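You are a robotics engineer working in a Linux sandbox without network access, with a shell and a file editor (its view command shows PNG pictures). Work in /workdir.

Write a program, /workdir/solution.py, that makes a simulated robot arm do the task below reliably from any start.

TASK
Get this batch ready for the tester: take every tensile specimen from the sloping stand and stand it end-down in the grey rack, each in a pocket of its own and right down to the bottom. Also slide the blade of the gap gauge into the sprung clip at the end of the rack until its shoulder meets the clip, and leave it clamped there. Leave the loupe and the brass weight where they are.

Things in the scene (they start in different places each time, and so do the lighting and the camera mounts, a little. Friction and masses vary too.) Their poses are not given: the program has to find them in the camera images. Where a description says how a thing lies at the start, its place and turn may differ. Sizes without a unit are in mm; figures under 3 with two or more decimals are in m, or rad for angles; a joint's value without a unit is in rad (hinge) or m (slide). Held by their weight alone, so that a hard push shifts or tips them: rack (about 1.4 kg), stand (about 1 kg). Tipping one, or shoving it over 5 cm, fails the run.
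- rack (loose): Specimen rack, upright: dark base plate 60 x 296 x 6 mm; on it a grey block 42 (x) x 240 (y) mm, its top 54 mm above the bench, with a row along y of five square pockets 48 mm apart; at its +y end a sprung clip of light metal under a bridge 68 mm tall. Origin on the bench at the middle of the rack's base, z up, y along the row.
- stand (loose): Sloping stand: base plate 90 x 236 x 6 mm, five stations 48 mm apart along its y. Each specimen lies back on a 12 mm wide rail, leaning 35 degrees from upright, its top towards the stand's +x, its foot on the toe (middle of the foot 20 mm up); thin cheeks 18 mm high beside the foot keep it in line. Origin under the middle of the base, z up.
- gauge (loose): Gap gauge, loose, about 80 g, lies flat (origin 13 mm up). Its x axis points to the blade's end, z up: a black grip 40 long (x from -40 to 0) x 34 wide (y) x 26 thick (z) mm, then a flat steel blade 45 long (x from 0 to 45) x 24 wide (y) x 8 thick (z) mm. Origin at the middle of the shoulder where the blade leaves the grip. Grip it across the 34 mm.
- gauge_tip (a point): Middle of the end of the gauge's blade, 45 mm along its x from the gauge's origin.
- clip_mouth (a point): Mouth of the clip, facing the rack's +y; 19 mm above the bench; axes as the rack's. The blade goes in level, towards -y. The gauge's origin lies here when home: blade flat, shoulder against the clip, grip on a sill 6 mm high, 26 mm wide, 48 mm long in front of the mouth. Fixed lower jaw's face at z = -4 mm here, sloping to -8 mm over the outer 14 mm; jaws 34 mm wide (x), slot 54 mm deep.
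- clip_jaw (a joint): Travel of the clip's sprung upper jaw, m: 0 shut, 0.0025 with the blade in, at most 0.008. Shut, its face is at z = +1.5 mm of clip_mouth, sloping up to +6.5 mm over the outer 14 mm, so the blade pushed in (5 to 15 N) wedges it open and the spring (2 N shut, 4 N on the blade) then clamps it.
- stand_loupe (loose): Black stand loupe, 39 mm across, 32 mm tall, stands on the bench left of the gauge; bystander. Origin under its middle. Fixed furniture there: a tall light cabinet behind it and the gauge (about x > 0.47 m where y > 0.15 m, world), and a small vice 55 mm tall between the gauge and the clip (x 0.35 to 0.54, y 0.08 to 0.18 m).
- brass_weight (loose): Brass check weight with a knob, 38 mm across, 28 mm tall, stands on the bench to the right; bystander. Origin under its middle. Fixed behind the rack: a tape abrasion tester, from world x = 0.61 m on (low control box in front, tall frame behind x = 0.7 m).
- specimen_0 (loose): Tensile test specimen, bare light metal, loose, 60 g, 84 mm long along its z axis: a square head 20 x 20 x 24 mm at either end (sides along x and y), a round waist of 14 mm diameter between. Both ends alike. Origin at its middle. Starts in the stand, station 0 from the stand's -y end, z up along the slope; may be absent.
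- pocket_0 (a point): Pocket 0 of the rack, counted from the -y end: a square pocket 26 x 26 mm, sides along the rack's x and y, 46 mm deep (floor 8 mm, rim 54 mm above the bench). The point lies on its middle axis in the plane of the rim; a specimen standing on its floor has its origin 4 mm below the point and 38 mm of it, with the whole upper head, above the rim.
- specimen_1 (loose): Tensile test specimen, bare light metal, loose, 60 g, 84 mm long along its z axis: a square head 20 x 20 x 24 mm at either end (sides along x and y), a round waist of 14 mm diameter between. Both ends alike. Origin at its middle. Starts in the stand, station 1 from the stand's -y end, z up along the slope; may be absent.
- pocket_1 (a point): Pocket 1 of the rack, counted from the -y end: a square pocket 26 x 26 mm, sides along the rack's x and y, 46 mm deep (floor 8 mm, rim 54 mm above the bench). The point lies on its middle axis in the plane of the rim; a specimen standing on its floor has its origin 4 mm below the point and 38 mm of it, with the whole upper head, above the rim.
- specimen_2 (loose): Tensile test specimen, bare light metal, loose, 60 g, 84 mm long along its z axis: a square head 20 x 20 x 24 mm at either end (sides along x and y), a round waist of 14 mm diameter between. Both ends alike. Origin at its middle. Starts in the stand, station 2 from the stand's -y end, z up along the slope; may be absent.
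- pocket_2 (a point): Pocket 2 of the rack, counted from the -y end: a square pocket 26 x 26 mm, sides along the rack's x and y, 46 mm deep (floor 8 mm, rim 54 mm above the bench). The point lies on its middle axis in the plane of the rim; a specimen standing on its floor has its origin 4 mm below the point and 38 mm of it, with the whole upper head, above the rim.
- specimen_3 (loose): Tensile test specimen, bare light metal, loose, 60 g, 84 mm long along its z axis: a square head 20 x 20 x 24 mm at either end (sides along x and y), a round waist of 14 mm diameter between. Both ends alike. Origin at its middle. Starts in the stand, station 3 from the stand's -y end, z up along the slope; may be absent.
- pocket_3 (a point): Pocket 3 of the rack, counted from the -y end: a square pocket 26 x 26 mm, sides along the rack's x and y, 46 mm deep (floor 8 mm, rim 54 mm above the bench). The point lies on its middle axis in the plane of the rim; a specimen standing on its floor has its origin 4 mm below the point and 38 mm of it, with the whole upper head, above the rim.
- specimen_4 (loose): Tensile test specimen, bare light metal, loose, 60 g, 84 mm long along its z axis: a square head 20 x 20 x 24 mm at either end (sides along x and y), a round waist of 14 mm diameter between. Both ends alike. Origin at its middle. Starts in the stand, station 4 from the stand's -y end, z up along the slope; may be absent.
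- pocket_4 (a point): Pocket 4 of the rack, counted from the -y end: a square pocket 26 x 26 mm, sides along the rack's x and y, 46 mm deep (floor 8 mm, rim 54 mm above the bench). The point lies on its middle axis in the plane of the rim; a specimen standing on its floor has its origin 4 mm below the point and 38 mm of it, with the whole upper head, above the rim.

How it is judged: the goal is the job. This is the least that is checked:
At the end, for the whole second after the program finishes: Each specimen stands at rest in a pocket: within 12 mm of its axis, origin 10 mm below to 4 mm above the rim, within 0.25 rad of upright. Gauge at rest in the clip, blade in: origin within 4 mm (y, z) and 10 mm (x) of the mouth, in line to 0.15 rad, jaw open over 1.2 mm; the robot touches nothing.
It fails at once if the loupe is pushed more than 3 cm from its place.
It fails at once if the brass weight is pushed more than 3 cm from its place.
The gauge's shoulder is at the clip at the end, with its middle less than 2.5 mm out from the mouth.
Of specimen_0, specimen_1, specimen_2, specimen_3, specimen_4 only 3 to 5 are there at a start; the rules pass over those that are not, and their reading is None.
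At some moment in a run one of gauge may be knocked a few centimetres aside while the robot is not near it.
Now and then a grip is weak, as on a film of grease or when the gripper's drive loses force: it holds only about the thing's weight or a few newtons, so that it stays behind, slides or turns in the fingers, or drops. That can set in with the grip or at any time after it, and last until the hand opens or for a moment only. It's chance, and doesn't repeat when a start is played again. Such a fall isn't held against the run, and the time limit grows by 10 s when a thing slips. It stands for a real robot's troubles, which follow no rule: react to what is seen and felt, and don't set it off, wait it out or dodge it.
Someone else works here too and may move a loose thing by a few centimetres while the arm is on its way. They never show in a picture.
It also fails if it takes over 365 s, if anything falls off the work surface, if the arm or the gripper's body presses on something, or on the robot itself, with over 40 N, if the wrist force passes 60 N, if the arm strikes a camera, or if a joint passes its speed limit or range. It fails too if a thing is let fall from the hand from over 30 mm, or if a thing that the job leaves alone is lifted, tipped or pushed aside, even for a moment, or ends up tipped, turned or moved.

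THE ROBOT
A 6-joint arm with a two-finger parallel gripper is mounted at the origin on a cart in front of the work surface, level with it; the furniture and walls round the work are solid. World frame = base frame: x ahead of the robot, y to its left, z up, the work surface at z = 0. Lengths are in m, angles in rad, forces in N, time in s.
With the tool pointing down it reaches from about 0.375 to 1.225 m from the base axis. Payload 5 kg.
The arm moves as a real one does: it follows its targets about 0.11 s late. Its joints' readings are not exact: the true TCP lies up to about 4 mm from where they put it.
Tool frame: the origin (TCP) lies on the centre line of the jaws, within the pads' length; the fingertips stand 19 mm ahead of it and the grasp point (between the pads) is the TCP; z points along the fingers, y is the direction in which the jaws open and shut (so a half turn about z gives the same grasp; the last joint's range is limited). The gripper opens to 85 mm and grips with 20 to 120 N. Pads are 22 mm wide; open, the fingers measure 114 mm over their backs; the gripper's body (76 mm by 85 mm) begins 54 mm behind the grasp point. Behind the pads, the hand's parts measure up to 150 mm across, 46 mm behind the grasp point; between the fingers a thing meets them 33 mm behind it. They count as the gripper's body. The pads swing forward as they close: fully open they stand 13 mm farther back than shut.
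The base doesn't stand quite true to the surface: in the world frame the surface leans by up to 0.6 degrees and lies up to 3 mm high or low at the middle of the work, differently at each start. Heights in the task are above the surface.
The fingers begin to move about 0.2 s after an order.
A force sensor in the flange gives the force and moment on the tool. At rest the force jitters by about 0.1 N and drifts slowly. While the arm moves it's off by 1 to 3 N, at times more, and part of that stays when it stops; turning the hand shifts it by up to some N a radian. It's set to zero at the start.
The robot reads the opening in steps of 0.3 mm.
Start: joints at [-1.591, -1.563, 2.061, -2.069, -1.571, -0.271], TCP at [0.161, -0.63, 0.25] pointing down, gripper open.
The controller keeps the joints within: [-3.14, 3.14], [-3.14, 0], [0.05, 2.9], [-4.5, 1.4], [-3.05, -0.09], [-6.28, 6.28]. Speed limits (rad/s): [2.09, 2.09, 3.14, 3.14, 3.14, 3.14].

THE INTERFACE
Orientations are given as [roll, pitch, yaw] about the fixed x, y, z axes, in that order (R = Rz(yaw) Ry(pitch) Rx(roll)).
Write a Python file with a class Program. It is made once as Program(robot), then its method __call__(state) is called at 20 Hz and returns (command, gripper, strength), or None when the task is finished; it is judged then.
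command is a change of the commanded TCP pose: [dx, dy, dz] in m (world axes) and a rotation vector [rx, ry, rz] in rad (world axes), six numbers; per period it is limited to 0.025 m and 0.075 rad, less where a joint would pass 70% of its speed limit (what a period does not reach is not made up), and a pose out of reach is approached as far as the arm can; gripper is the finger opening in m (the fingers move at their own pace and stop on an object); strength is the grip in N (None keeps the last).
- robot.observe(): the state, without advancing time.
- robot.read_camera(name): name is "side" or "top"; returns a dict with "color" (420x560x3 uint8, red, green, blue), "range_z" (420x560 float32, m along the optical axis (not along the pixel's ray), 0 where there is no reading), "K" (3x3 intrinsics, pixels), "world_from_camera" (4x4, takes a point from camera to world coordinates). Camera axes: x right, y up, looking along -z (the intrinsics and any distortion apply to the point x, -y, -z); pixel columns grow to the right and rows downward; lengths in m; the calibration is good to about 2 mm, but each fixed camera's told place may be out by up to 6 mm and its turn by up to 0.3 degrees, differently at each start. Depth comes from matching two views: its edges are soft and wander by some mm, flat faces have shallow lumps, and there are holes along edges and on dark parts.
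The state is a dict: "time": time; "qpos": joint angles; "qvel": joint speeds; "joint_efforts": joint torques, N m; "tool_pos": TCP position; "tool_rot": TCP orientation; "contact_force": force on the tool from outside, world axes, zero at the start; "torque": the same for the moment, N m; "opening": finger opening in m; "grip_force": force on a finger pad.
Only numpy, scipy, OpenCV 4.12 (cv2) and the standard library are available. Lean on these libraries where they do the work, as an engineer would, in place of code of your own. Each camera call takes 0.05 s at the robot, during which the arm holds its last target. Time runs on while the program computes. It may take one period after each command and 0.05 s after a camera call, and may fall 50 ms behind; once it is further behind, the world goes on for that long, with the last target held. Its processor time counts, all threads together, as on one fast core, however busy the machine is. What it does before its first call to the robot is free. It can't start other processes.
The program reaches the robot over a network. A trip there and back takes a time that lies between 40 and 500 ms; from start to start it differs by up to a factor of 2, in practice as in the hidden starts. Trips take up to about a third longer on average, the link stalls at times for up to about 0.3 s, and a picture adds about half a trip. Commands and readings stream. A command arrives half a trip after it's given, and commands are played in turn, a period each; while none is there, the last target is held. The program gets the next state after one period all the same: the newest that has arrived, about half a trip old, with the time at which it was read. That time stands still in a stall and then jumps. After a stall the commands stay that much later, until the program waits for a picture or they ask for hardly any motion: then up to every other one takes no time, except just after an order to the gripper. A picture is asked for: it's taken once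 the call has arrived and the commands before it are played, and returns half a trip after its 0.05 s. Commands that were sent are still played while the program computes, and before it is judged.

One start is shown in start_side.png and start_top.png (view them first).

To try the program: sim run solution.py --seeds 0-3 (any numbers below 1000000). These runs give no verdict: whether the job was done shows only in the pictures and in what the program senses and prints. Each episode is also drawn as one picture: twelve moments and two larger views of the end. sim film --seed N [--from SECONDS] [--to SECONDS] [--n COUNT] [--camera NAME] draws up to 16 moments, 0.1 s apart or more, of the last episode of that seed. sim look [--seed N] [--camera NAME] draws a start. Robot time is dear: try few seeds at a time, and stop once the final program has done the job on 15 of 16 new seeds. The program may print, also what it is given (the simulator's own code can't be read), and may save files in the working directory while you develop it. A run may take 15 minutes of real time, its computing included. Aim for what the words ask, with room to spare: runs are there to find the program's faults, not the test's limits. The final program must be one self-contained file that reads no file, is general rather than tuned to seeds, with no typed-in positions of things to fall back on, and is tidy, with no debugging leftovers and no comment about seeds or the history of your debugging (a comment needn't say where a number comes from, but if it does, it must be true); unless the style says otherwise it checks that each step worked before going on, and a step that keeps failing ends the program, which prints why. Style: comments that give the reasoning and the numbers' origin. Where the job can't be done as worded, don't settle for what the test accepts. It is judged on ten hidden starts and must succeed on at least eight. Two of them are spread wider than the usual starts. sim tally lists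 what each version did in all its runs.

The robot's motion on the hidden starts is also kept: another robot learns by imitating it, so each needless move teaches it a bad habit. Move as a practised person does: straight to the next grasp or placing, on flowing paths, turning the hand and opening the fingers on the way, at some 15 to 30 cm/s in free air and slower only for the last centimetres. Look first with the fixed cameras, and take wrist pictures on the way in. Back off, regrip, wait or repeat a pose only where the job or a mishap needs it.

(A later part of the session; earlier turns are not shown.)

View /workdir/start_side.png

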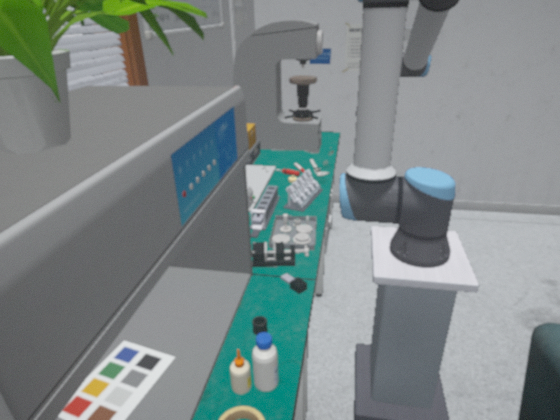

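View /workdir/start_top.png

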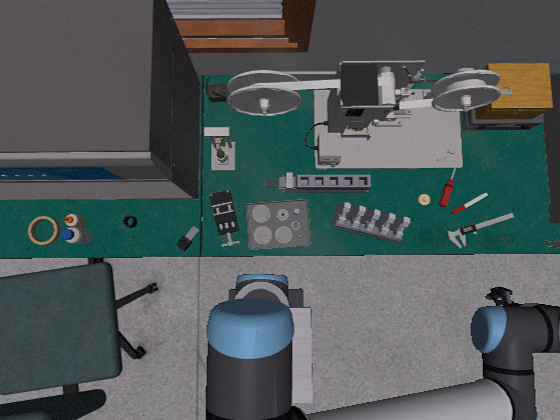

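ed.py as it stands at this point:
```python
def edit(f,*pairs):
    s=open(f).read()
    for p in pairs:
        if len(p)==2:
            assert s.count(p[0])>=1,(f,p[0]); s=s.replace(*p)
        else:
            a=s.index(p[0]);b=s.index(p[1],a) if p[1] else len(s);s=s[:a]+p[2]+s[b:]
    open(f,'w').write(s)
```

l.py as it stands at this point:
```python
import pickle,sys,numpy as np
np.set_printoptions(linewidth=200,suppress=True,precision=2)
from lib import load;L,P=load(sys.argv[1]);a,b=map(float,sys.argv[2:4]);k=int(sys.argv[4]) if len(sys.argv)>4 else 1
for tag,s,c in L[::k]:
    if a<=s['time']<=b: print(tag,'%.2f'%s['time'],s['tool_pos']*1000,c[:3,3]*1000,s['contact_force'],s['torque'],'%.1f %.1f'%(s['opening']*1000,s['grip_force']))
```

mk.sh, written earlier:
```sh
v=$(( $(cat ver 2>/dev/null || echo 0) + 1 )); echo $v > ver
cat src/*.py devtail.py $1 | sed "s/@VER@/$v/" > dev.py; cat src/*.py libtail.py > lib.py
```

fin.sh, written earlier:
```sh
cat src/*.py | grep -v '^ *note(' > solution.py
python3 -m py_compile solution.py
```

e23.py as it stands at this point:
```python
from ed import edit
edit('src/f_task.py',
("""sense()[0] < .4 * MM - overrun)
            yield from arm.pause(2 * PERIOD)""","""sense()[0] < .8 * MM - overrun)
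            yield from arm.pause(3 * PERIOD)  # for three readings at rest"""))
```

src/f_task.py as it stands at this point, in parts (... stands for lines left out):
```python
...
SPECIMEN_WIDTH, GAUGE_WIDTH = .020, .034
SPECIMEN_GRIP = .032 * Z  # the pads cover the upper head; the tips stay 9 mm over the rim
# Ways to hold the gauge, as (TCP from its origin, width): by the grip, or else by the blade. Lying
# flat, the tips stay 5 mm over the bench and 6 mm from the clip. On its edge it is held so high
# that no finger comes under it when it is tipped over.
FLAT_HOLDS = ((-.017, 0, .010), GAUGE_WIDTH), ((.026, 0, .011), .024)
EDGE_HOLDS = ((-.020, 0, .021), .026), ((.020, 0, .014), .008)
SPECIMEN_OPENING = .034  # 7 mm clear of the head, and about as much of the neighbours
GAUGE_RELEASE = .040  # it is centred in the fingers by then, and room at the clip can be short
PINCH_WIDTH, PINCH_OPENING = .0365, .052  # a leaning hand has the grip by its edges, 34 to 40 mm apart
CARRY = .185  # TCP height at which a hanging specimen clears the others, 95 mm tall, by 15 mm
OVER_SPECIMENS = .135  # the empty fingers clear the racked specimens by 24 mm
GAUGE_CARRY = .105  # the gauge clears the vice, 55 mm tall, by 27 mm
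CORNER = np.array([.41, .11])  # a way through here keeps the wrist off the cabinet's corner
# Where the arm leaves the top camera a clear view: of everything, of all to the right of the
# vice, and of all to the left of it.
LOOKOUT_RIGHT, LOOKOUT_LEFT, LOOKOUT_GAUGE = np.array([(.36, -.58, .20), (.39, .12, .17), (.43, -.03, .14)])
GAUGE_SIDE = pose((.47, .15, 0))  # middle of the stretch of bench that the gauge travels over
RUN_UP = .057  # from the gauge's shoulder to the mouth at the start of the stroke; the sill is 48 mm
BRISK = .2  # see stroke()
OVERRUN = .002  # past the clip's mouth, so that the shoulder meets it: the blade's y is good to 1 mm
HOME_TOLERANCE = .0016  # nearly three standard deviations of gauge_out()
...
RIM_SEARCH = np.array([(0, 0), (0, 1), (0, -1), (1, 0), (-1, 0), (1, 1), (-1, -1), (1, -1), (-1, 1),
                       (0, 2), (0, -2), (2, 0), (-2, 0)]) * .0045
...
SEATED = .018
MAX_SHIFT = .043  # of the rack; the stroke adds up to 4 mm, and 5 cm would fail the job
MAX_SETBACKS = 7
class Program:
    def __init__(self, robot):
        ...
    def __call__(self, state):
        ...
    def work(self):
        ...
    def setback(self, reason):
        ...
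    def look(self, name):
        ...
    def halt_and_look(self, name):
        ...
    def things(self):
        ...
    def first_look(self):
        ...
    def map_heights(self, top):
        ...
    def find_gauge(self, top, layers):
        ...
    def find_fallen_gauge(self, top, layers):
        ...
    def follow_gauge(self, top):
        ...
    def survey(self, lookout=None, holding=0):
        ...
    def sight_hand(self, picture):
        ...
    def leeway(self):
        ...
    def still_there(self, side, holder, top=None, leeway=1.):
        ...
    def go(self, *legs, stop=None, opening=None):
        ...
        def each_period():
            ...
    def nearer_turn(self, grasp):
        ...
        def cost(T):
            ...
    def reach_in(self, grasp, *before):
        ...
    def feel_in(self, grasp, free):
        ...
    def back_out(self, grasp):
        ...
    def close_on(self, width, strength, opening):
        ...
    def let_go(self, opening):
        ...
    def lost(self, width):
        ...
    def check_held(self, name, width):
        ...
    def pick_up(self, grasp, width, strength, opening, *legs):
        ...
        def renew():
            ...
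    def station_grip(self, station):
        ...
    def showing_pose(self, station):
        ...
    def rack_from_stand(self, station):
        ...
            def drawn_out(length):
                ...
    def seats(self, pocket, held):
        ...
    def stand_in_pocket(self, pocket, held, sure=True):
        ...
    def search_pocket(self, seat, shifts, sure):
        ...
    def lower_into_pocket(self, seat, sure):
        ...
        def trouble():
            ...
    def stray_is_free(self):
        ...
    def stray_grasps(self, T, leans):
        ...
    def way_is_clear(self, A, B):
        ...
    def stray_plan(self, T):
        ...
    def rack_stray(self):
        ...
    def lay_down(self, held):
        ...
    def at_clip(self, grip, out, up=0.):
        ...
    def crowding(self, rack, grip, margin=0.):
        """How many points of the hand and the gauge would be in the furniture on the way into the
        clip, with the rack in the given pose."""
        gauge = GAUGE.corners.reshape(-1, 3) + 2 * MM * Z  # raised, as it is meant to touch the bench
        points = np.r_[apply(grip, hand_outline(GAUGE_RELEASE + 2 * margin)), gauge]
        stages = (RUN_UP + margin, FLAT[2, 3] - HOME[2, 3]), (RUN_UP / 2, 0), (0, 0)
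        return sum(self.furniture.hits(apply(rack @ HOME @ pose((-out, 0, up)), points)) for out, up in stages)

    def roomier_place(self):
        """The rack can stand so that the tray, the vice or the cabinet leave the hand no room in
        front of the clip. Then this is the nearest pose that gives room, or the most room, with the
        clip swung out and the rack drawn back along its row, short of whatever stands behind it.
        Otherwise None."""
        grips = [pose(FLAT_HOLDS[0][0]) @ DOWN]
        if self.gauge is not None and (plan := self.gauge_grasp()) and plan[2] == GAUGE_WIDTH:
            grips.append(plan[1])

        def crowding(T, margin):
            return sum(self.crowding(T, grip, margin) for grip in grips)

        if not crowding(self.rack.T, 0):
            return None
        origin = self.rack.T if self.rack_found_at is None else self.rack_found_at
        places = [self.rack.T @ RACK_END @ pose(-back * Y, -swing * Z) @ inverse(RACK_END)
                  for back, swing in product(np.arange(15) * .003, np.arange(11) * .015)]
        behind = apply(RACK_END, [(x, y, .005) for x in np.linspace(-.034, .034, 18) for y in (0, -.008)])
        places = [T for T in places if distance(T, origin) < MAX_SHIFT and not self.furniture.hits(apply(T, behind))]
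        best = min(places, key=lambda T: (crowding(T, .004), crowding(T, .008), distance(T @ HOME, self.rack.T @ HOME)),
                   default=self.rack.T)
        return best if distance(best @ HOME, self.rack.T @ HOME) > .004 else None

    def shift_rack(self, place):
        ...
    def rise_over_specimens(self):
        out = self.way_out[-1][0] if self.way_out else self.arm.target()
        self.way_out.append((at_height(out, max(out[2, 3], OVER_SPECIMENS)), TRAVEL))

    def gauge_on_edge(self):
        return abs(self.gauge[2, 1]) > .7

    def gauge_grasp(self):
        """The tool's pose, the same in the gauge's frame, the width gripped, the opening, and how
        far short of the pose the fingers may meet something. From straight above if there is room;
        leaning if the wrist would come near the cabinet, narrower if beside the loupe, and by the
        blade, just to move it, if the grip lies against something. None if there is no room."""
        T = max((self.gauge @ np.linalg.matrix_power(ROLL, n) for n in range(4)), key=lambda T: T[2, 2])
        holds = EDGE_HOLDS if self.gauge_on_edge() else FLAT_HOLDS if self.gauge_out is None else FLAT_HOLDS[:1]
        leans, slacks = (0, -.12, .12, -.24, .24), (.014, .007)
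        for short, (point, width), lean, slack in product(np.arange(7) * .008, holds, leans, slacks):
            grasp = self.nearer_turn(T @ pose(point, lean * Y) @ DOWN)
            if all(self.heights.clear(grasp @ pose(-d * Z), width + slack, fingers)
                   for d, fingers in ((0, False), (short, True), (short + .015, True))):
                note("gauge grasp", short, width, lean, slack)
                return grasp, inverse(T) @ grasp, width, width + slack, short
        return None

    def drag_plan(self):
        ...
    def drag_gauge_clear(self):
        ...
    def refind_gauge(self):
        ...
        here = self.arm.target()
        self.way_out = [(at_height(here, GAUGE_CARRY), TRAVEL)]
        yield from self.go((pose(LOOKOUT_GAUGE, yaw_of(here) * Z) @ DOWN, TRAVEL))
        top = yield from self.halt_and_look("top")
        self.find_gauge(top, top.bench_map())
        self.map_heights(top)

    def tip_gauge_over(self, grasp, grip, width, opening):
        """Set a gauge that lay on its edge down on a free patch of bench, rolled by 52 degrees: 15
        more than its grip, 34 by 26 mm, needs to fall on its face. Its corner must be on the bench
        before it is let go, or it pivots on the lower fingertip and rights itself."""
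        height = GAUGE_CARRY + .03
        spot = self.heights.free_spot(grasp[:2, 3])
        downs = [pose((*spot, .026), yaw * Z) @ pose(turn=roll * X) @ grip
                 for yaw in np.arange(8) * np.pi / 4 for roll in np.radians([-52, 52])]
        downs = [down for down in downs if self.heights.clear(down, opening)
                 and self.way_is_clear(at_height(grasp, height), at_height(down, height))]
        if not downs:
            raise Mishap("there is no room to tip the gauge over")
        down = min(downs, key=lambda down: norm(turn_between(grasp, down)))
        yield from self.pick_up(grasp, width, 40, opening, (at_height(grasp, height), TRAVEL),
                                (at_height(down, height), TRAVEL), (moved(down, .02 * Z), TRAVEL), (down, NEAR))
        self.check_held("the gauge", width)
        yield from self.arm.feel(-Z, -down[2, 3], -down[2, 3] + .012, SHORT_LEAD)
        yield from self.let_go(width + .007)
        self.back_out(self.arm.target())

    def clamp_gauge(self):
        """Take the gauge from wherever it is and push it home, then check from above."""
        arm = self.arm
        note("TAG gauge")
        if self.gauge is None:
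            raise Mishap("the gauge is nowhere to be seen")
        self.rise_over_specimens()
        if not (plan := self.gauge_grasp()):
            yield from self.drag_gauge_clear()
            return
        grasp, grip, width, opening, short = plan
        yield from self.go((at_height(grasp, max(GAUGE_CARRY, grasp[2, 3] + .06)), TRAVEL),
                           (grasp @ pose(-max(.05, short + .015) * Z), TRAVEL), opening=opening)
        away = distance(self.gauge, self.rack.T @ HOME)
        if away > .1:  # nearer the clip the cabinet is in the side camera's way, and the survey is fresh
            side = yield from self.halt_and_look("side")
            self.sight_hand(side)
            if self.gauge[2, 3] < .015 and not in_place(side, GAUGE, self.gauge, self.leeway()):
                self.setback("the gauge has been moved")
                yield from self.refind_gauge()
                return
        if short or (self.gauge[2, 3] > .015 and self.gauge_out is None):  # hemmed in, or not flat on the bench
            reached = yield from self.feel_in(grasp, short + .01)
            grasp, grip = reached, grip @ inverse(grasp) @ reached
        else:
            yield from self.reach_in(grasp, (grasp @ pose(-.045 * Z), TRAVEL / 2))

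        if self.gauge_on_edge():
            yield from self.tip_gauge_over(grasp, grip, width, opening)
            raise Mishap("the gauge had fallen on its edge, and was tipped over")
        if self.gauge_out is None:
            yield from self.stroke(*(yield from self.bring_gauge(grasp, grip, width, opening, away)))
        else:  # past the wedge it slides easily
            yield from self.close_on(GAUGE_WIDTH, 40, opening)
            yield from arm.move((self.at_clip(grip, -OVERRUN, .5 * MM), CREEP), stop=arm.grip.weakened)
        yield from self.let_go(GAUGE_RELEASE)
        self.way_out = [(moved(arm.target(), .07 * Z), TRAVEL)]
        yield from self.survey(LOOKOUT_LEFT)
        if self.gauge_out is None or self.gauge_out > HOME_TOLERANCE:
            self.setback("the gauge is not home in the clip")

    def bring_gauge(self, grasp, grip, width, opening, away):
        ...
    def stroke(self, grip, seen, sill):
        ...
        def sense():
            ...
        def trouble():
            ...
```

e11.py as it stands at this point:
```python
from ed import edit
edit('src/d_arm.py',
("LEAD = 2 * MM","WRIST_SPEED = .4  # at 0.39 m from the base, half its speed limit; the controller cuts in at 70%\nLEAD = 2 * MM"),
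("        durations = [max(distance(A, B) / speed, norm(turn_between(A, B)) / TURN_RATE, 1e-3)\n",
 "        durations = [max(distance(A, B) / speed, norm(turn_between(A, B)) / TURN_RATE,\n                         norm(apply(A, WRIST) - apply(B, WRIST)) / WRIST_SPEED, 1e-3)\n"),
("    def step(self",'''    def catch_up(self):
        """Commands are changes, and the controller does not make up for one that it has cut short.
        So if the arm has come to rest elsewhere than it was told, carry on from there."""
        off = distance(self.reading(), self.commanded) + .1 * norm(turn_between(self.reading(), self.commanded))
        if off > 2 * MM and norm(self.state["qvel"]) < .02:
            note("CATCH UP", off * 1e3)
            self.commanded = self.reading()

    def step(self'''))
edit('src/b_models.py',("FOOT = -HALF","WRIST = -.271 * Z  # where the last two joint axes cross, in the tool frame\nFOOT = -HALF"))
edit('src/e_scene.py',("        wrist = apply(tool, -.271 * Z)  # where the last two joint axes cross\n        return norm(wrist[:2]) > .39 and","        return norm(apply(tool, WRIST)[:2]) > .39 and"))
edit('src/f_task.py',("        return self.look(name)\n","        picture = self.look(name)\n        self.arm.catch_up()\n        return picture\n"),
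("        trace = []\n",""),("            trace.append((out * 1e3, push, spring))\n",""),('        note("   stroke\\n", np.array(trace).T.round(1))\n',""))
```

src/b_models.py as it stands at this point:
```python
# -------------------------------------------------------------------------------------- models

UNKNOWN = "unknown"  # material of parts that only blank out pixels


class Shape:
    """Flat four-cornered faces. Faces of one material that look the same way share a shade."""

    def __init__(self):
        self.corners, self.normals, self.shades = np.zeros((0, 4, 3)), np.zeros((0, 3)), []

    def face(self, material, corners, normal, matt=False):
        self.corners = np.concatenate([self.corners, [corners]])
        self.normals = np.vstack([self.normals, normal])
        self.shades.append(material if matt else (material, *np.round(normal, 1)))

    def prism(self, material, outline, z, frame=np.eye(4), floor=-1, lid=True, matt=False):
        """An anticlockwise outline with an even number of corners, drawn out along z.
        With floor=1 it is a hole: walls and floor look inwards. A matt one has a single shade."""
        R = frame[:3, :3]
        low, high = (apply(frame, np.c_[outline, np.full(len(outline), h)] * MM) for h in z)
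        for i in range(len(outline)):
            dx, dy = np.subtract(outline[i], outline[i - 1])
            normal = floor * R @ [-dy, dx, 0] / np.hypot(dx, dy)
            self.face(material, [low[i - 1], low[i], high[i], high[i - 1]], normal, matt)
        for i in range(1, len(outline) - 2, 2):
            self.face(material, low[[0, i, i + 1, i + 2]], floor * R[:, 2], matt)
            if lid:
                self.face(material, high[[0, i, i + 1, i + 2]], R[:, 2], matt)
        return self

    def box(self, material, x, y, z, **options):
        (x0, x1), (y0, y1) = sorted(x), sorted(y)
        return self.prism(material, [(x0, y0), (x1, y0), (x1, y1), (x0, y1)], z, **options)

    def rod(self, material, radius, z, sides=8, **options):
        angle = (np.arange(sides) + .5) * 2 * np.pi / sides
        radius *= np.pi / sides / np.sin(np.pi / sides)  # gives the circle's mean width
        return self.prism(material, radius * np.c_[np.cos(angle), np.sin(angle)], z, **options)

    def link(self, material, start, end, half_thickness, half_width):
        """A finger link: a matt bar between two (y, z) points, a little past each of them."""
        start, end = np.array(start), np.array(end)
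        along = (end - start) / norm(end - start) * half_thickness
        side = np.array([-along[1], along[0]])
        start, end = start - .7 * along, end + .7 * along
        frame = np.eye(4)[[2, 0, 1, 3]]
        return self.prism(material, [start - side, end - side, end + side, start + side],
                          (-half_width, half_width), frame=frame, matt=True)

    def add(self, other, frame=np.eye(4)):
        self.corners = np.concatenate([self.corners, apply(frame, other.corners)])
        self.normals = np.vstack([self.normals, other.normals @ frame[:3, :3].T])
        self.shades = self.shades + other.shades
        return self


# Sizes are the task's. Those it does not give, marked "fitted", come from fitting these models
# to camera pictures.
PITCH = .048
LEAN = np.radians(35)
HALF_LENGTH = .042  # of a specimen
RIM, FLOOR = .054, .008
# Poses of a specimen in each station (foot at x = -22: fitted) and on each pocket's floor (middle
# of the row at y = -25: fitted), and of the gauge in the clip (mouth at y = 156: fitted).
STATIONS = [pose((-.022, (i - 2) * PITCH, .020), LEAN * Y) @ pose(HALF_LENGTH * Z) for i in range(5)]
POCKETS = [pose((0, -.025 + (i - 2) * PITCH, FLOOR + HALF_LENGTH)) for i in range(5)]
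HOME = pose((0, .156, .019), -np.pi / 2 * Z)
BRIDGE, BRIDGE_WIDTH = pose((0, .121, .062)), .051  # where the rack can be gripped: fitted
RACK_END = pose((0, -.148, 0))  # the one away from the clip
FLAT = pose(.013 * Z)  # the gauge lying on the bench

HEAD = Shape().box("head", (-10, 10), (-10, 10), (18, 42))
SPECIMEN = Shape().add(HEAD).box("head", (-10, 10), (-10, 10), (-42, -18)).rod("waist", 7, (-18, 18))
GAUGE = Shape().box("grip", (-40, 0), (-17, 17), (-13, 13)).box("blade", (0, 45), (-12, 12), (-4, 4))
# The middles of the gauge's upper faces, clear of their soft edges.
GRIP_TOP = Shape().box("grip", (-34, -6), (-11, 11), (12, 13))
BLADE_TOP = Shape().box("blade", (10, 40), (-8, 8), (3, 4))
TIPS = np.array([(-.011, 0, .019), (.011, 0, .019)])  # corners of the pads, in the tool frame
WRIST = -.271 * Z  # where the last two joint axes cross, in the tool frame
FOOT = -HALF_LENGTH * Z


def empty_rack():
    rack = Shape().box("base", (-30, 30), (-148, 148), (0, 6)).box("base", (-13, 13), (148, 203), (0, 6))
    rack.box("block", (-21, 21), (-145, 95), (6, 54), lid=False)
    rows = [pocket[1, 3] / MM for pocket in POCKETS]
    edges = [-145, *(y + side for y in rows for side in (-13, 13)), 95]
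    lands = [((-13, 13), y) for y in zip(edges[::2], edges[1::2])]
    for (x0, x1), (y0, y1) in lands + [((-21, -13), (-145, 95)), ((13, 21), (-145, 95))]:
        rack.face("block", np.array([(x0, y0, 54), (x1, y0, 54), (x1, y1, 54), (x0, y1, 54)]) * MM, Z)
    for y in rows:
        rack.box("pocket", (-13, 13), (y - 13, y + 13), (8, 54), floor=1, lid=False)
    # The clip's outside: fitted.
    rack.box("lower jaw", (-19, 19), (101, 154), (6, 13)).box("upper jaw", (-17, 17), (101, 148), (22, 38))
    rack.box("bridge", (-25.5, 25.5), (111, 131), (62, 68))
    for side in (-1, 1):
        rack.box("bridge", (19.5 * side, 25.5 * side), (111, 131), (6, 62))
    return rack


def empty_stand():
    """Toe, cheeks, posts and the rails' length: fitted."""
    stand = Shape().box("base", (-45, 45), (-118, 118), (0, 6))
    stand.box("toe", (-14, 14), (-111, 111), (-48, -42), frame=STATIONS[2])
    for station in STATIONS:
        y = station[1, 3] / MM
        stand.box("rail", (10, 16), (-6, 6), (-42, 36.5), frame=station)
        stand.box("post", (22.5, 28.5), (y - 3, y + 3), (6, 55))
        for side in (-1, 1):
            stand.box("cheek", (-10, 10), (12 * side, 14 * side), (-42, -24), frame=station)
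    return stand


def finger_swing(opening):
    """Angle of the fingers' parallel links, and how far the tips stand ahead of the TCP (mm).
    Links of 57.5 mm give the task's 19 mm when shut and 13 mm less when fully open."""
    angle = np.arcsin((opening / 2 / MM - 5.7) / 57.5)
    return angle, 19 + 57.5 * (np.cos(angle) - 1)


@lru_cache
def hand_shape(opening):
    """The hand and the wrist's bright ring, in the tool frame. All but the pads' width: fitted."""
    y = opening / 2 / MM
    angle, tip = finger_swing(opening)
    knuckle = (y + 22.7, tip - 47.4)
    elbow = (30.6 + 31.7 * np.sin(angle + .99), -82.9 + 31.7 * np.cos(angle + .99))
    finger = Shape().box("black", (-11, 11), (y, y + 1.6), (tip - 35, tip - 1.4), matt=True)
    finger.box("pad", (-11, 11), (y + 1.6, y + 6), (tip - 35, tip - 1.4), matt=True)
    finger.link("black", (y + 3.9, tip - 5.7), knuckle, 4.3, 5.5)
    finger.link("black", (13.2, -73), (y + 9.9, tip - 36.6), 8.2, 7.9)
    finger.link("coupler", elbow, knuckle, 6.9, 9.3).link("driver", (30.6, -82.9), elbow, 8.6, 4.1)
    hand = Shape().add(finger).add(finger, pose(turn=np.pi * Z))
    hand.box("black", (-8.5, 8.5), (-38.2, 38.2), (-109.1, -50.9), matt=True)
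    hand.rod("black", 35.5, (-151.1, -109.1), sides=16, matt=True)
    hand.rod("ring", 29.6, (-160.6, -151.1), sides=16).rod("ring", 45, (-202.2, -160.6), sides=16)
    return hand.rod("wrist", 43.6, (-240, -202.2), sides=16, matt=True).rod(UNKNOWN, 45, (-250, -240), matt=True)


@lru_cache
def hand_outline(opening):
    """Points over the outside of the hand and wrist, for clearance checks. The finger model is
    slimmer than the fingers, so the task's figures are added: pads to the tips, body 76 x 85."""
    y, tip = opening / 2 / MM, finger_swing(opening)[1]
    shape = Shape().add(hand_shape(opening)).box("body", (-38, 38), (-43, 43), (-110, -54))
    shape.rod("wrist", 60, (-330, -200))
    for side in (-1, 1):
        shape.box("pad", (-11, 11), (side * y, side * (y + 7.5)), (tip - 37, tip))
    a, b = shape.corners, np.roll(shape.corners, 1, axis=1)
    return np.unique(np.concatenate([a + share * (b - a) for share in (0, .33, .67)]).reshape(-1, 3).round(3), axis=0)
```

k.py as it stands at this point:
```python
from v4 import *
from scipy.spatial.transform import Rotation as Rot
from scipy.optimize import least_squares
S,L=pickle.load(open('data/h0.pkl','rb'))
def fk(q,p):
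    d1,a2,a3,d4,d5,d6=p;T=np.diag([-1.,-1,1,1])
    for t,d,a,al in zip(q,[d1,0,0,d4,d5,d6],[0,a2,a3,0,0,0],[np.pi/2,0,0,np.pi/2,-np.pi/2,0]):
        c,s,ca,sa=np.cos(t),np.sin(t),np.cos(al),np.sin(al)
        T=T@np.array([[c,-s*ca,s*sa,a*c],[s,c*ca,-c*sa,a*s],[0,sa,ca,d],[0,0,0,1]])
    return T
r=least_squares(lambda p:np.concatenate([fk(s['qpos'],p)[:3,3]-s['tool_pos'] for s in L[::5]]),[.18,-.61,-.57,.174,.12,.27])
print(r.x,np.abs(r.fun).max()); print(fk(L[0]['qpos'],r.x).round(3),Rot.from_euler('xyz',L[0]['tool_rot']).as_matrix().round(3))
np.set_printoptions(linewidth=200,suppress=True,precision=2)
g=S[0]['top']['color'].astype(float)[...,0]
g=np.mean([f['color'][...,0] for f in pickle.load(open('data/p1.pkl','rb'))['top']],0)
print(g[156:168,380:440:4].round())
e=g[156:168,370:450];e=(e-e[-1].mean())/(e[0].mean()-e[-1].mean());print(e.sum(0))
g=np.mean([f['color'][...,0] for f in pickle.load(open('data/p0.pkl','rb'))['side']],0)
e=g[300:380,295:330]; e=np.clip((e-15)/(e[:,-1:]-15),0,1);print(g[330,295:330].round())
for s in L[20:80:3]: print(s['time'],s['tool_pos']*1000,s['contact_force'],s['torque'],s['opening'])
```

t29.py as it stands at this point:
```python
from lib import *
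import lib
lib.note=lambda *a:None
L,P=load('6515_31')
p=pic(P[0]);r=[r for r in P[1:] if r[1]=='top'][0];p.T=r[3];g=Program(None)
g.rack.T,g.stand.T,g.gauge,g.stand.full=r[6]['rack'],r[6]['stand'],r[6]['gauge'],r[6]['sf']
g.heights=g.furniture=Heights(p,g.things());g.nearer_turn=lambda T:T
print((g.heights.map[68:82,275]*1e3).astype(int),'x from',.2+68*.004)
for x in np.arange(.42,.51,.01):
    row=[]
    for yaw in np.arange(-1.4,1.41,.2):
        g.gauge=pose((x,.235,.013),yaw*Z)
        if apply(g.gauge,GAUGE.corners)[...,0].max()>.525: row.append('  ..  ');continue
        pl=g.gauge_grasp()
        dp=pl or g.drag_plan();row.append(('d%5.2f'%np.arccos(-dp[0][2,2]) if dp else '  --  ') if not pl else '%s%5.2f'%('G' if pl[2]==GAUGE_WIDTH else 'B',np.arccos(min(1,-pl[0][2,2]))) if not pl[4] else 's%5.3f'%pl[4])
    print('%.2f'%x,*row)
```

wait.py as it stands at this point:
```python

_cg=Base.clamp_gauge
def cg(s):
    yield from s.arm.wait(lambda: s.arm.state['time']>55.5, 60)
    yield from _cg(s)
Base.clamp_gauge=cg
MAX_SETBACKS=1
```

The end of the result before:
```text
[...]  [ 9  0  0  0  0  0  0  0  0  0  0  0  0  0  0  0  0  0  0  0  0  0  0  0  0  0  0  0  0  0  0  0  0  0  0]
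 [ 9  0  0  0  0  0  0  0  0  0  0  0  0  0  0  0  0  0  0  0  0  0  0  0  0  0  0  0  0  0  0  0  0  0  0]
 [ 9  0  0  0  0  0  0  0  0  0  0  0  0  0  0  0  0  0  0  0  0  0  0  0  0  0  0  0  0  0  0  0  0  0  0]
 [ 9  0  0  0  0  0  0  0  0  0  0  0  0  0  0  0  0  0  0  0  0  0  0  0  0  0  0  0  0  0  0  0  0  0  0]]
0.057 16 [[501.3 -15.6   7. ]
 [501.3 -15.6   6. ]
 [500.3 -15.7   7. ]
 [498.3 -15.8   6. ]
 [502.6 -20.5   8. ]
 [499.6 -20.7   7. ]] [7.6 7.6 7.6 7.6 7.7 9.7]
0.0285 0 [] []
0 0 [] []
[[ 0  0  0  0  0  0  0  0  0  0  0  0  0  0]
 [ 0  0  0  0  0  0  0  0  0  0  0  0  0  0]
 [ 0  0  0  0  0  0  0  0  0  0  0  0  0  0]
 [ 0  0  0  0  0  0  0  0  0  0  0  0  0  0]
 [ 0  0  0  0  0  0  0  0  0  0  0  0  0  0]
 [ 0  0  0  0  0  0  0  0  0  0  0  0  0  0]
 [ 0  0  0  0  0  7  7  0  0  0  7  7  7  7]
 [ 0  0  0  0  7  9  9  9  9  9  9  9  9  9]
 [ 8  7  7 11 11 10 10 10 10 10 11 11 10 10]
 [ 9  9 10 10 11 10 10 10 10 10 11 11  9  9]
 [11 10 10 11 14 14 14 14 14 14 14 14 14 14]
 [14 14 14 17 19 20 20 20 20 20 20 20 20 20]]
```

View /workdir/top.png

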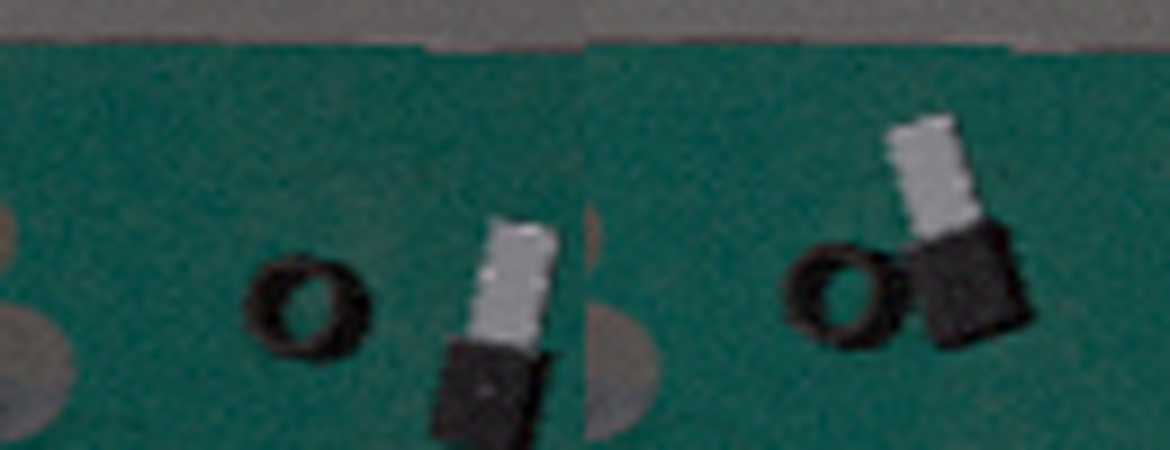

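```bash
cd /workdir && export OMP_NUM_THREADS=1 && cat > e27.py <<'E'
from ed import edit
edit('src/f_task.py',
("PINCH_WIDTH, PINCH_OPENING = .0365, .052  # a leaning hand has the grip by its edges, 34 to 40 mm apart\n",""),
("SPECIMEN_OPENING = .034","""# Ways for a leaning hand to pinch it, as (place along it, width, height of the upper edge). Such a
# hand has the grip by its edges, 34 to 40 mm apart.
PINCHES = (-.018, .0365, .026), (-.028, .0365, .026), (.026, .0245, .017)
SPECIMEN_OPENING = .034"""),
("(plan := self.gauge_grasp()) and plan[2]","(plan := self.gauge_grasp(self.gauge)) and plan[2]"),
("    def gauge_grasp(self):","    def tip_gauge_over(",
'''    def gauge_grasp(self, gauge, shorts=(0,)):
        """The tool's pose, the same in the gauge's frame, the width gripped, the opening, and how
        far short of the pose (one of `shorts`) the fingers may meet something. From straight above
        if there is room; leaning if the wrist would come near the cabinet, narrower if beside the
        loupe, and by the blade, just to move it, if the grip lies against something. Else None."""
        T = max((gauge @ np.linalg.matrix_power(ROLL, n) for n in range(4)), key=lambda T: T[2, 2])
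        holds = EDGE_HOLDS if self.gauge_on_edge() else FLAT_HOLDS if self.gauge_out is None else FLAT_HOLDS[:1]
        leans, slacks = (0, -.12, .12, -.24, .24), (.014, .007)
        for short, (point, width), lean, slack in product(shorts, holds, leans, slacks):
            grasp = self.nearer_turn(T @ pose(point, lean * Y) @ DOWN)
            if all(self.heights.clear(grasp @ pose(-d * Z), width + slack, fingers)
                   for d, fingers in ((0, False), (short, True), (short + .015, True))):
                return grasp, inverse(T) @ grasp, width, width + slack, short
        return None

    def drag_plan(self):
        """For a gauge so hemmed in that no true grasp has room: a pinch that leans away from the
        cabinet, its width and opening, and a shift along the bench that gives room. Else None."""
        body = apply(self.gauge, outline(GAUGE)) + 2 * MM * Z
        shifts = sorted(np.array(list(product((0, -.025, -.05), (0, -.03, .03, -.06, .06), [0]))), key=norm)
        # It may start out touching something, but must get no deeper in; and it is to end with
        # room to spare, so a grasp must be free already at 70% of the way.
        shifts = [shift for shift in shifts
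                  if all(self.heights.hits(body + share * shift) <= self.heights.hits(body) for share in (.25, .5, 1))
                  and all((plan := self.gauge_grasp(moved(self.gauge, share * shift))) and plan[2] == GAUGE_WIDTH
                          for share in (.7, 1))]
        for lean, (along, width, edge) in product(np.arange(1, 7) * .1, PINCHES):
            opening = round(width + .015, 3)
            grasp = moved(pose(apply(self.gauge, along * X), yaw_of(self.gauge) * Z) @ DOWN, turn=-lean * Y)
            low = apply(grasp, hand_outline(opening))[:, 2].min()
            grasp = self.nearer_turn(grasp @ pose((low - .004) / np.cos(lean) * Z))  # 4 mm over the bench
            higher_tip = apply(grasp, [(0, side * width / 2, .018) for side in (-1, 1)])[:, 2].max()
            for shift in shifts if higher_tip < edge - .003 else []:
                poses = [grasp @ pose(-d * Z) for d in (0, .02, .08)] + [moved(grasp, shift / k) for k in (1, 2)]
                if all(self.heights.clear(T, opening) for T in poses):
                    return grasp, width, opening, shift
        return None

    def drag_gauge_clear(self, grasp, width, opening, shift):
        note("TAG drag")
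        note("drag", grasp[:3, 3] * 1e3, grasp[:3, 2], width, shift)
        self.setback("the gauge is hemmed in, and is slid clear")
        yield from self.go((grasp @ pose(-.08 * Z), TRAVEL), (grasp @ pose(-.035 * Z), TRAVEL / 2), opening=opening)
        grasp = yield from self.feel_in(grasp, .02)
        yield from self.close_on(width, 20, opening)
        yield from self.arm.move((moved(grasp, shift + MM * Z), NEAR))
        yield from self.let_go(opening)
        yield from self.refind_gauge()

    def refind_gauge(self):
        """Draw aside just far enough for the top camera to find the gauge anew."""
        here = self.arm.target()
        self.way_out = [(at_height(here, GAUGE_CARRY), TRAVEL)]
        yield from self.go((pose(LOOKOUT_GAUGE, yaw_of(here) * Z) @ DOWN, TRAVEL))
        top = yield from self.halt_and_look("top")
        self.find_gauge(top, top.bench_map())
        self.map_heights(top)

'''),
("""        if not (plan := self.gauge_grasp()):
            yield from self.drag_gauge_clear()
            return
        grasp, grip, width, opening, short = plan
""","""        away, plan = distance(self.gauge, self.rack.T @ HOME), self.gauge_grasp(self.gauge)
        if not plan and away > .1 and self.gauge[2, 3] < .015 and (drag := self.drag_plan()):
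            yield from self.drag_gauge_clear(*drag)
            return
        # The map's edges are soft, so as a last resort the fingers feel whether there is room after all.
        if not (plan := plan or self.gauge_grasp(self.gauge, np.arange(1, 7) * .008)):
            raise Mishap("there is no room for the hand over the gauge")
        grasp, grip, width, opening, short = plan
        note("gauge grasp", short, width, grasp[2, 2], opening)
"""),
("""        away = distance(self.gauge, self.rack.T @ HOME)
        if away > .1:  # nearer""","""        if away > .1:  # nearer"""),
("gauge = GAUGE.corners.reshape(-1, 3) + 2 * MM * Z","gauge = outline(GAUGE) + 2 * MM * Z"))
edit('src/b_models.py',
("""    a, b = shape.corners, np.roll""",None,"""    return outline(shape)


"""),
("""@lru_cache
def hand_outline""",'''def outline(shape):
    """Points along a shape's edges, for clearance checks."""
    a, b = shape.corners, np.roll(shape.corners, 1, axis=1)
    return np.unique(np.concatenate([a + share * (b - a) for share in (0, .33, .67)]).reshape(-1, 3).round(3), axis=0)


@lru_cache
def hand_outline'''),
("""Points over the outside of the hand and wrist, for clearance checks. The finger model is
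    slimmer than the fingers, so the task's figures are added: pads to the tips, body 76 x 85.""",
"""The outline of the hand and wrist. The finger model is slimmer than the fingers, so the
    task's figures are added: pads to the tips, body 76 x 85."""))
E
python3 e27.py; sed -i 's/def prism(self, material, outline, z,/def prism(self, material, polygon, z,/; s/An anticlockwise outline with/An anticlockwise polygon with/; s/np.c_\[outline, np.full(len(outline), h)\]/np.c_[polygon, np.full(len(polygon), h)]/; s/range(len(outline))/range(len(polygon))/; s/np.subtract(outline\[i\], outline\[i - 1\])/np.subtract(polygon[i], polygon[i - 1])/; s/len(outline) - 2/len(polygon) - 2/' src/b_models.py; grep -n outline src/b_models.py; sh mk.sh wait.py
sed -i 's/g.gauge_grasp()/g.gauge_grasp(g.gauge)/' t29.py; time python3 t29.py
cat > t32.py <<'E'
exec(open('t31.py').read().split("np.set_printoptions")[0])
g.heights=H;g.furniture=F;g.gauge=G;g.nearer_turn=lambda T:T
t=time.time();print(g.gauge_grasp(G),g.drag_plan(),time.time()-t)
# gauge laid round the loupe at its first place
g.heights=F;c=np.array([.4225,.491])
import collections;C=collections.Counter();miss=[]
for a in np.radians(np.arange(180,361,20)):
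  for yaw in np.arange(-1,1.01,.25):
    for r in np.arange(.02,.1,.002):
        T=pose((*(c+r*np.array([np.cos(a),np.sin(a)])),.013),yaw*Z)
        if norm(apply(T,outline(GAUGE))[:,:2]-c,axis=1).min()>.021 and norm(apply(inverse(T),[*c,.013])[:2]-(-.02,0))>.03: break
    if apply(T,outline(GAUGE))[:,0].max()>.51: continue
    g.gauge=T;pl=g.gauge_grasp(T);k=('grip' if pl[2]>.03 else 'blade') if pl else 'drag' if g.drag_plan() else 'none';C[k]+=1
    if k=='none': miss.append((np.round(T[:2,3]*1e3),yaw))
print(C,miss)
E
python3 t32.py
```

```text
141:def outline(shape):
148:def hand_outline(opening):
149:    """The outline of the hand and wrist. The finger model is slimmer than the fingers, so the
156:    return outline(shape)
[  0   0   0   0   0   0   9 514 533 543 558 559 560 559] x from 0.47200000000000003
0.42 G 0.00 G 0.00 G 0.00 G 0.00 G 0.00 G 0.00 G 0.00 G 0.00 G 0.00 G 0.00 G 0.00 G 0.00 G 0.00 G 0.00 G 0.00
0.43 G 0.00 G 0.00 G 0.00 G 0.00 G 0.00 G 0.00 G 0.00 G 0.00 G 0.00 G 0.00 G 0.00 G 0.00 G 0.00 G 0.00 G 0.00
0.44 d 0.10 G 0.24 G 0.00 G 0.00 G 0.00 G 0.00 G 0.00 G 0.00 G 0.00 G 0.00 G 0.00 G 0.00 G 0.00 G 0.00 G 0.12
0.45 d 0.20 d 0.20 G 0.24 G 0.00 G 0.00 G 0.00 G 0.00 G 0.00 G 0.00 G 0.00 G 0.00 G 0.00 G 0.12 G 0.12 G 0.24
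0.46 d 0.30 d 0.30 d 0.20 G 0.24 G 0.12 G 0.12 G 0.12 G 0.12 G 0.12 G 0.12 G 0.12 G 0.24 d 0.10 d 0.10 d 0.10
0.47   --   d 0.30 d 0.30 d 0.20 d 0.10 G 0.24 G 0.12 G 0.12 G 0.12 G 0.12 G 0.12 d 0.10 d 0.20 d 0.30 d 0.30
0.48   --     --   d 0.40 d 0.30 d 0.30   ..     ..   G 0.12   ..     ..   G 0.24 d 0.30 d 0.40   --     --  
0.49   --     --     --     ..     ..     ..     ..     ..     ..     ..     ..     ..     --     --     --  
0.50   --     ..     ..     ..     ..     ..     ..     ..     ..     ..     ..     ..     ..     ..     --  
0.51   ..     ..     ..     ..     ..     ..     ..     ..     ..     ..     ..     ..     ..     ..     ..  
None (array([[ 0.9,  0.3,  0.2,  0.5],
       [ 0.3, -0.9, -0. ,  0.5],
       [ 0.2,  0.1, -1. ,  0. ],
       [ 0. ,  0. ,  0. ,  1. ]]), 0.0245, 0.04, array([ 0. , -0.1,  0. ])) 0.03105950355529785
Counter({'grip': 32, 'drag': 17, 'none': 12, 'blade': 11}) [(array([429., 452.]), np.float64(0.75)), (array([442., 458.]), np.float64(0.5)), (array([442., 458.]), np.float64(0.75)), (array([442., 458.]), np.float64(1.0)), (array([459., 460.]), np.float64(0.25)), (array([455., 464.]), np.float64(0.5)), (array([452., 467.]), np.float64(0.75)), (array([452., 467.]), np.float64(1.0)), (array([462., 477.]), np.float64(0.75)), (array([460., 477.]), np.float64(1.0)), (array([468., 491.]), np.float64(-1.0)), (array([468., 491.]), np.float64(1.0))]

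real	0m0.956s
user	0m0.872s
sys	0m0.069s
```

```bash
cd /workdir && export OMP_NUM_THREADS=1 && sed -i 's/^MAX_SETBACKS=1/MAX_SETBACKS=3/' dev.py && sim run dev.py --seeds 600 2>&1 | cut -c1-200
```

```text
seed 600: ran (91.41 s, 2.16 s of it while the program computed)
  peaks (forces smoothed over 0.04 s; joint_speed as a share of its limit): {'wrist_N': 21.2, 'joint_speed': 0.44}; upsets: ['gauge knocked at 56.1 s']
  printed:
    /workdir/logs/r1461_35.pkl
    0.2 locate stand [ 408.02 -282.82] -0.113 0.274 1.000 {0, 1, 2, 3, 4}
    0.2 locate rack [ 541.47 -254.56] 0.063 0.179 1.000 set()
    0.2 gauge [393.94 402.57] -0.170 0.197 1.000 0.257
    At 6 s: weak grip, gripping again
    At 16 s: weak grip, gripping again
    At 46 s: shifting the rack by 4 mm to make room in front of the clip
    53.2 locate rack [ 545.85 -254.57] 0.034 0.275 1.000 {0, 1, 2, 3, 4}
    55.5 gauge grasp 0 0.034 -1.000 0.048
    At 58 s: the gauge has been moved
    60.9 gauge [433.49 454.29] 0.318 0.260 1.000 3.428
    60.9 drag [454.2  462.41  25.91] [ 0.3  -0.   -0.96] 0.025 [ 0.   -0.06  0.  ]
    At 61 s: the gauge is hemmed in, and is slid clear
    74.9 gauge [431.35 395.86] 0.288 0.218 1.000 2.242
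    74.9 gauge grasp 0 0.034 -1.000 0.048
    84.3 touch True 0.286 False
    86.0 shoulder 0.002 0.884 0.909 6
    86.8 shoulder 0.005 2.073 0.909 6
    89.4 locate rack [ 545.92 -257.4 ] 0.033 0.359 1.000 {0, 1, 2, 3, 4}
    89.4 locate stand [ 408.98 -283.07] -0.114 0.222 1.000 set()
    89.4 gauge out -0.100 2.346
    Done: 5 specimens in the rack, the gauge in the clip.
seed 600 drawn, picture: /workdir/pics/film_107_600.png
1 run
```

```bash
cd /workdir && export OMP_NUM_THREADS=1 && python3 l.py 1461_35 5.2 6.9 2; python3 l.py 1461_33 5.2 6.9 2;  python3 l.py 1461_34 5.2 6.9 2
```

```text
carry 5.25 [ 425.5 -375.1   79.9] [ 425.1 -375.1   79.2] [ 4.1 -1.5 -0.8] [-0.1 -1.   0. ] 34.0 0.0
carry 5.35 [ 425.1 -375.1   79.3] [ 425.1 -375.1   79.2] [ 4.7 -1.5 -0.3] [-0.1 -1.   0. ] 34.0 0.0
carry 5.43 [ 425.1 -375.1   79.3] [ 425.1 -375.1   79.2] [ 4.5 -2.  -0.5] [-0.1 -1.   0. ] 34.0 0.0
carry 5.55 [ 425.1 -375.1   79.2] [ 425.1 -375.1   79.2] [ 4.8 -2.3 -0.2] [-0.1 -1.   0.1] 20.7 0.0
carry 5.65 [ 425.1 -375.1   79.2] [ 425.6 -375.2   80. ] [ 4.4 -1.6 -0. ] [-0.1 -1.   0. ] 19.6 26.0
carry 5.74 [ 425.1 -375.1   79.3] [ 428.1 -375.5   83.7] [ 4.6 -1.3 -0.2] [-0.1 -1.   0. ] 19.6 26.0
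carry 5.85 [ 425.1 -375.2   79.3] [ 430.3 -375.7   86.8] [ 4.2 -2.9 -0.9] [-0.4 -1.   0.2] 19.9 11.9
carry 5.93 [ 425.2 -375.1   79.5] [ 430.3 -375.7   86.8] [ 4.6 -2.6 -1.4] [-0.3 -1.   0.2] 19.9 10.0
carry 6.05 [ 426.8 -375.2   81.8] [ 430.3 -375.7   86.8] [ 3.7 -2.1 -2.2] [-0.3 -1.   0.2] 19.9 9.9
carry 6.15 [ 429.4 -375.7   85.5] [ 430.3 -375.7   86.8] [ 4.  -2.1 -1.1] [-0.  -0.9  0. ] 19.9 9.8
carry 6.25 [ 430.2 -375.7   86.6] [ 430.3 -375.7   86.8] [ 4.4 -1.9 -1.6] [-0.1 -1.   0. ] 19.9 9.8
carry 6.35 [ 430.3 -375.7   86.8] [ 429.7 -375.6   86. ] [ 3.6 -1.4 -1. ] [-0. -1.  0.] 32.9 0.0
carry 6.45 [ 430.3 -375.7   86.8] [ 427.7 -375.4   83. ] [ 3.9 -1.8 -1.2] [-0. -1.  0.] 34.0 0.0
carry 6.55 [ 430.3 -375.7   86.8] [ 425.6 -375.2   80. ] [ 3.8 -1.7 -0.5] [-0. -1.  0.] 34.0 0.0
carry 6.65 [ 430.  -375.7   86.4] [ 425.1 -375.1   79.2] [ 5.  -1.5 -0.4] [-0.1 -1.   0. ] 34.0 0.0
carry 6.75 [ 428.8 -375.6   84.6] [ 425.1 -375.1   79.2] [ 4.5 -1.4 -0.6] [-0.1 -1.   0. ] 34.0 0.0
carry 6.85 [ 426.7 -375.3   81.6] [ 425.1 -375.1   79.2] [ 4.3 -1.7 -0.6] [-0.1 -1.   0. ] 34.0 0.0
carry 5.27 [ 425.5 -375.1   80. ] [ 425.  -375.1   79.3] [ 4.3 -1.7 -0.9] [-0.1 -1.   0. ] 34.0 0.0
carry 5.37 [ 425.1 -375.1   79.4] [ 425.  -375.1   79.3] [ 4.3 -1.5 -0.3] [-0.1 -1.   0. ] 34.0 0.0
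carry 5.45 [ 425.  -375.1   79.3] [ 425.  -375.1   79.3] [ 4.1 -1.8 -0.3] [-0.1 -1.   0. ] 34.0 0.0
carry 5.57 [ 425.  -375.1   79.3] [ 425.  -375.1   79.3] [ 4.4 -1.6 -0.3] [-0.1 -1.   0. ] 22.0 0.0
carry 5.67 [ 425.  -375.1   79.3] [ 425.5 -375.2   80. ] [ 4.5 -1.4 -0.3] [-0.1 -1.   0. ] 19.6 26.0
carry 5.76 [ 425.  -375.1   79.3] [ 428.1 -375.5   83.7] [ 4.6 -1.9 -0.2] [-0.1 -1.   0. ] 19.6 26.0
carry 5.87 [ 425.  -375.2   79.3] [ 430.2 -375.7   86.8] [ 4.  -2.8 -0.8] [-0.3 -1.   0.2] 19.9 8.2
carry 5.97 [ 425.2 -375.1   79.6] [ 430.2 -375.7   86.8] [ 4.4 -2.1 -1. ] [-0.3 -1.   0.2] 19.9 3.7
carry 6.06 [ 426.4 -375.2   81.2] [ 430.2 -375.7   86.8] [ 3.3 -2.3 -1.3] [-0.3 -1.   0.2] 19.9 3.4
carry 6.17 [ 429.2 -375.6   85.3] [ 430.2 -375.7   86.8] [ 5.  -1.7 -0.9] [-0. -1. -0.] 19.9 2.8
carry 6.27 [ 430.1 -375.7   86.6] [ 430.2 -375.7   86.8] [ 4.2 -2.  -1.1] [-0.1 -1.   0. ] 19.9 2.9
carry 6.37 [ 430.2 -375.7   86.8] [ 429.7 -375.6   86.1] [ 3.8 -1.7 -1. ] [-0.1 -1.   0. ] 32.1 0.0
carry 6.47 [ 430.2 -375.7   86.8] [ 427.7 -375.4   83.1] [ 4.  -1.4 -1.2] [-0.1 -1.   0. ] 34.0 0.0
carry 6.57 [ 430.2 -375.7   86.8] [ 425.6 -375.2   80. ] [ 3.7 -1.7 -1.1] [-0.1 -1.   0. ] 34.0 0.0
carry 6.67 [ 430.  -375.7   86.5] [ 425.  -375.1   79.3] [ 4.2 -1.5 -0.6] [-0.1 -1.   0. ] 34.0 0.0
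carry 6.77 [ 428.9 -375.6   84.8] [ 425.  -375.1   79.3] [ 4.5 -1.3 -1.3] [-0.1 -1.   0. ] 34.0 0.0
carry 6.87 [ 426.8 -375.3   81.9] [ 425.  -375.1   79.3] [ 4.1 -1.1 -0.8] [-0.1 -1.   0. ] 34.0 0.0
carry 5.24 [ 425.5 -375.1   79.9] [ 425.1 -375.1   79.2] [ 4.4 -1.9 -1. ] [-0.1 -1.   0. ] 34.0 0.0
carry 5.34 [ 425.1 -375.1   79.3] [ 425.1 -375.1   79.2] [ 4.5 -1.7  0.3] [-0.1 -1.   0. ] 34.0 0.0
carry 5.42 [ 425.1 -375.1   79.3] [ 425.1 -375.1   79.2] [ 4.3 -1.6 -0.6] [-0.1 -1.   0. ] 34.0 0.0
carry 5.54 [ 425.1 -375.1   79.2] [ 425.1 -375.1   79.2] [ 4.4 -2.1 -0.2] [-0.1 -1.   0.1] 20.7 0.0
carry 5.64 [ 425.1 -375.1   79.3] [ 425.6 -375.2   80. ] [ 4.4 -1.7 -0.4] [-0.1 -1.   0. ] 19.6 26.0
carry 5.74 [ 425.1 -375.1   79.3] [ 428.1 -375.5   83.7] [ 4.6 -1.3 -0.2] [-0.1 -1.   0. ] 19.6 26.0
carry 5.84 [ 425.1 -375.1   79.3] [ 432.8 -376.    90.4] [ 4.5 -1.9 -0.4] [-0.1 -1.   0. ] 19.6 26.0
carry 5.92 [ 425.2 -375.    79.4] [ 439.6 -376.7  100.3] [ 4.3 -1.6 -1.3] [-0.1 -1.1  0. ] 19.6 25.9
carry 6.04 [ 426.8 -375.2   81.7] [ 450.5 -377.9  116.1] [ 3.7 -1.  -1.7] [-0.1 -1.1  0. ] 19.6 25.9
carry 6.13 [ 430.  -375.5   86.3] [ 464.7 -379.5  136.5] [ 4.4 -2.2 -1.8] [-0.1 -1.1  0. ] 19.6 25.9
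carry 6.24 [ 435.9 -376.2   95. ] [ 479.3 -381.1  157.6] [ 4.9 -0.6 -2.9] [-0.1 -1.1  0. ] 19.6 25.9
carry 6.34 [ 444.7 -377.1  107.6] [ 492.9 -381.8  174.2] [ 3.2 -0.3 -1.7] [-0.1 -1.   0. ] 19.6 25.9
carry 6.44 [ 457.1 -378.6  125.5] [ 504.1 -381.   181.3] [ 2.1 -1.1 -1.7] [-0.  -0.7  0. ] 19.6 25.9
carry 6.54 [ 471.4 -380.3  146. ] [ 513.8 -379.   182.5] [ 3.9 -2.2 -1.8] [-0.1 -0.9  0. ] 19.6 25.9
carry 6.64 [ 485.7 -381.7  164.8] [ 523.3 -376.9  182.8] [ 5.5 -0.2  0.5] [-0.1 -1.1  0. ] 19.6 25.9
carry 6.73 [ 497.3 -381.7  176. ] [ 532.9 -374.8  183.1] [ 4.5 -1.5 -0.7] [-0.1 -1.   0. ] 19.6 25.9
carry 6.84 [ 508.7 -380.2  181. ] [ 542.3 -372.7  183.5] [ 5.2 -1.5 -0.2] [-0.  -0.9  0. ] 19.6 25.9
```

```bash
cd /workdir && export OMP_NUM_THREADS=1 && sh fin.sh; sh mk.sh; awk 'length>120' solution.py; grep -c "GAUGE_OPENING\|PINCH_" solution.py; md5sum solution.py; sim run solution.py --seeds 700-703 2>&1 | cut -c1-220 | grep -v drawn
```

```text
0
dbf708932eb271ee82c81b10ca6cb570  solution.py
seed 700: ran (45.8 s, 1.67 s of it while the program computed)
  peaks (forces smoothed over 0.04 s; joint_speed as a share of its limit): {'wrist_N': 25.57, 'joint_speed': 0.38}; upsets: ['rack was moved 31 mm at 3.1 s', 'gauge knocked at 22.2 s']
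  printed:
    Done: 3 specimens in the rack, the gauge in the clip.
seed 701: ran (70.22 s, 2.0 s of it while the program computed)
  peaks (forces smoothed over 0.04 s; joint_speed as a share of its limit): {'wrist_N': 27.07, 'joint_speed': 0.33}; upsets: ['rack was moved 23 mm at 6.9 s', 'gauge knocked at 45.2 s']
  printed:
    At 43 s: shifting the rack by 4 mm to make room in front of the clip
    At 53 s: the gauge has been moved
    Done: 5 specimens in the rack, the gauge in the clip.
seed 702: ran (60.07 s, 1.58 s of it while the program computed)
  peaks (forces smoothed over 0.04 s; joint_speed as a share of its limit): {'wrist_N': 22.13, 'joint_speed': 0.31}; upsets: ['gauge knocked at 10.5 s']
  printed:
    Done: 5 specimens in the rack, the gauge in the clip.
seed 703: ran (41.33 s, 1.35 s of it while the program computed)
  peaks (forces smoothed over 0.04 s; joint_speed as a share of its limit): {'wrist_N': 20.77, 'joint_speed': 0.31}
  printed:
    Done: 3 specimens in the rack, the gauge in the clip.
4 run
```

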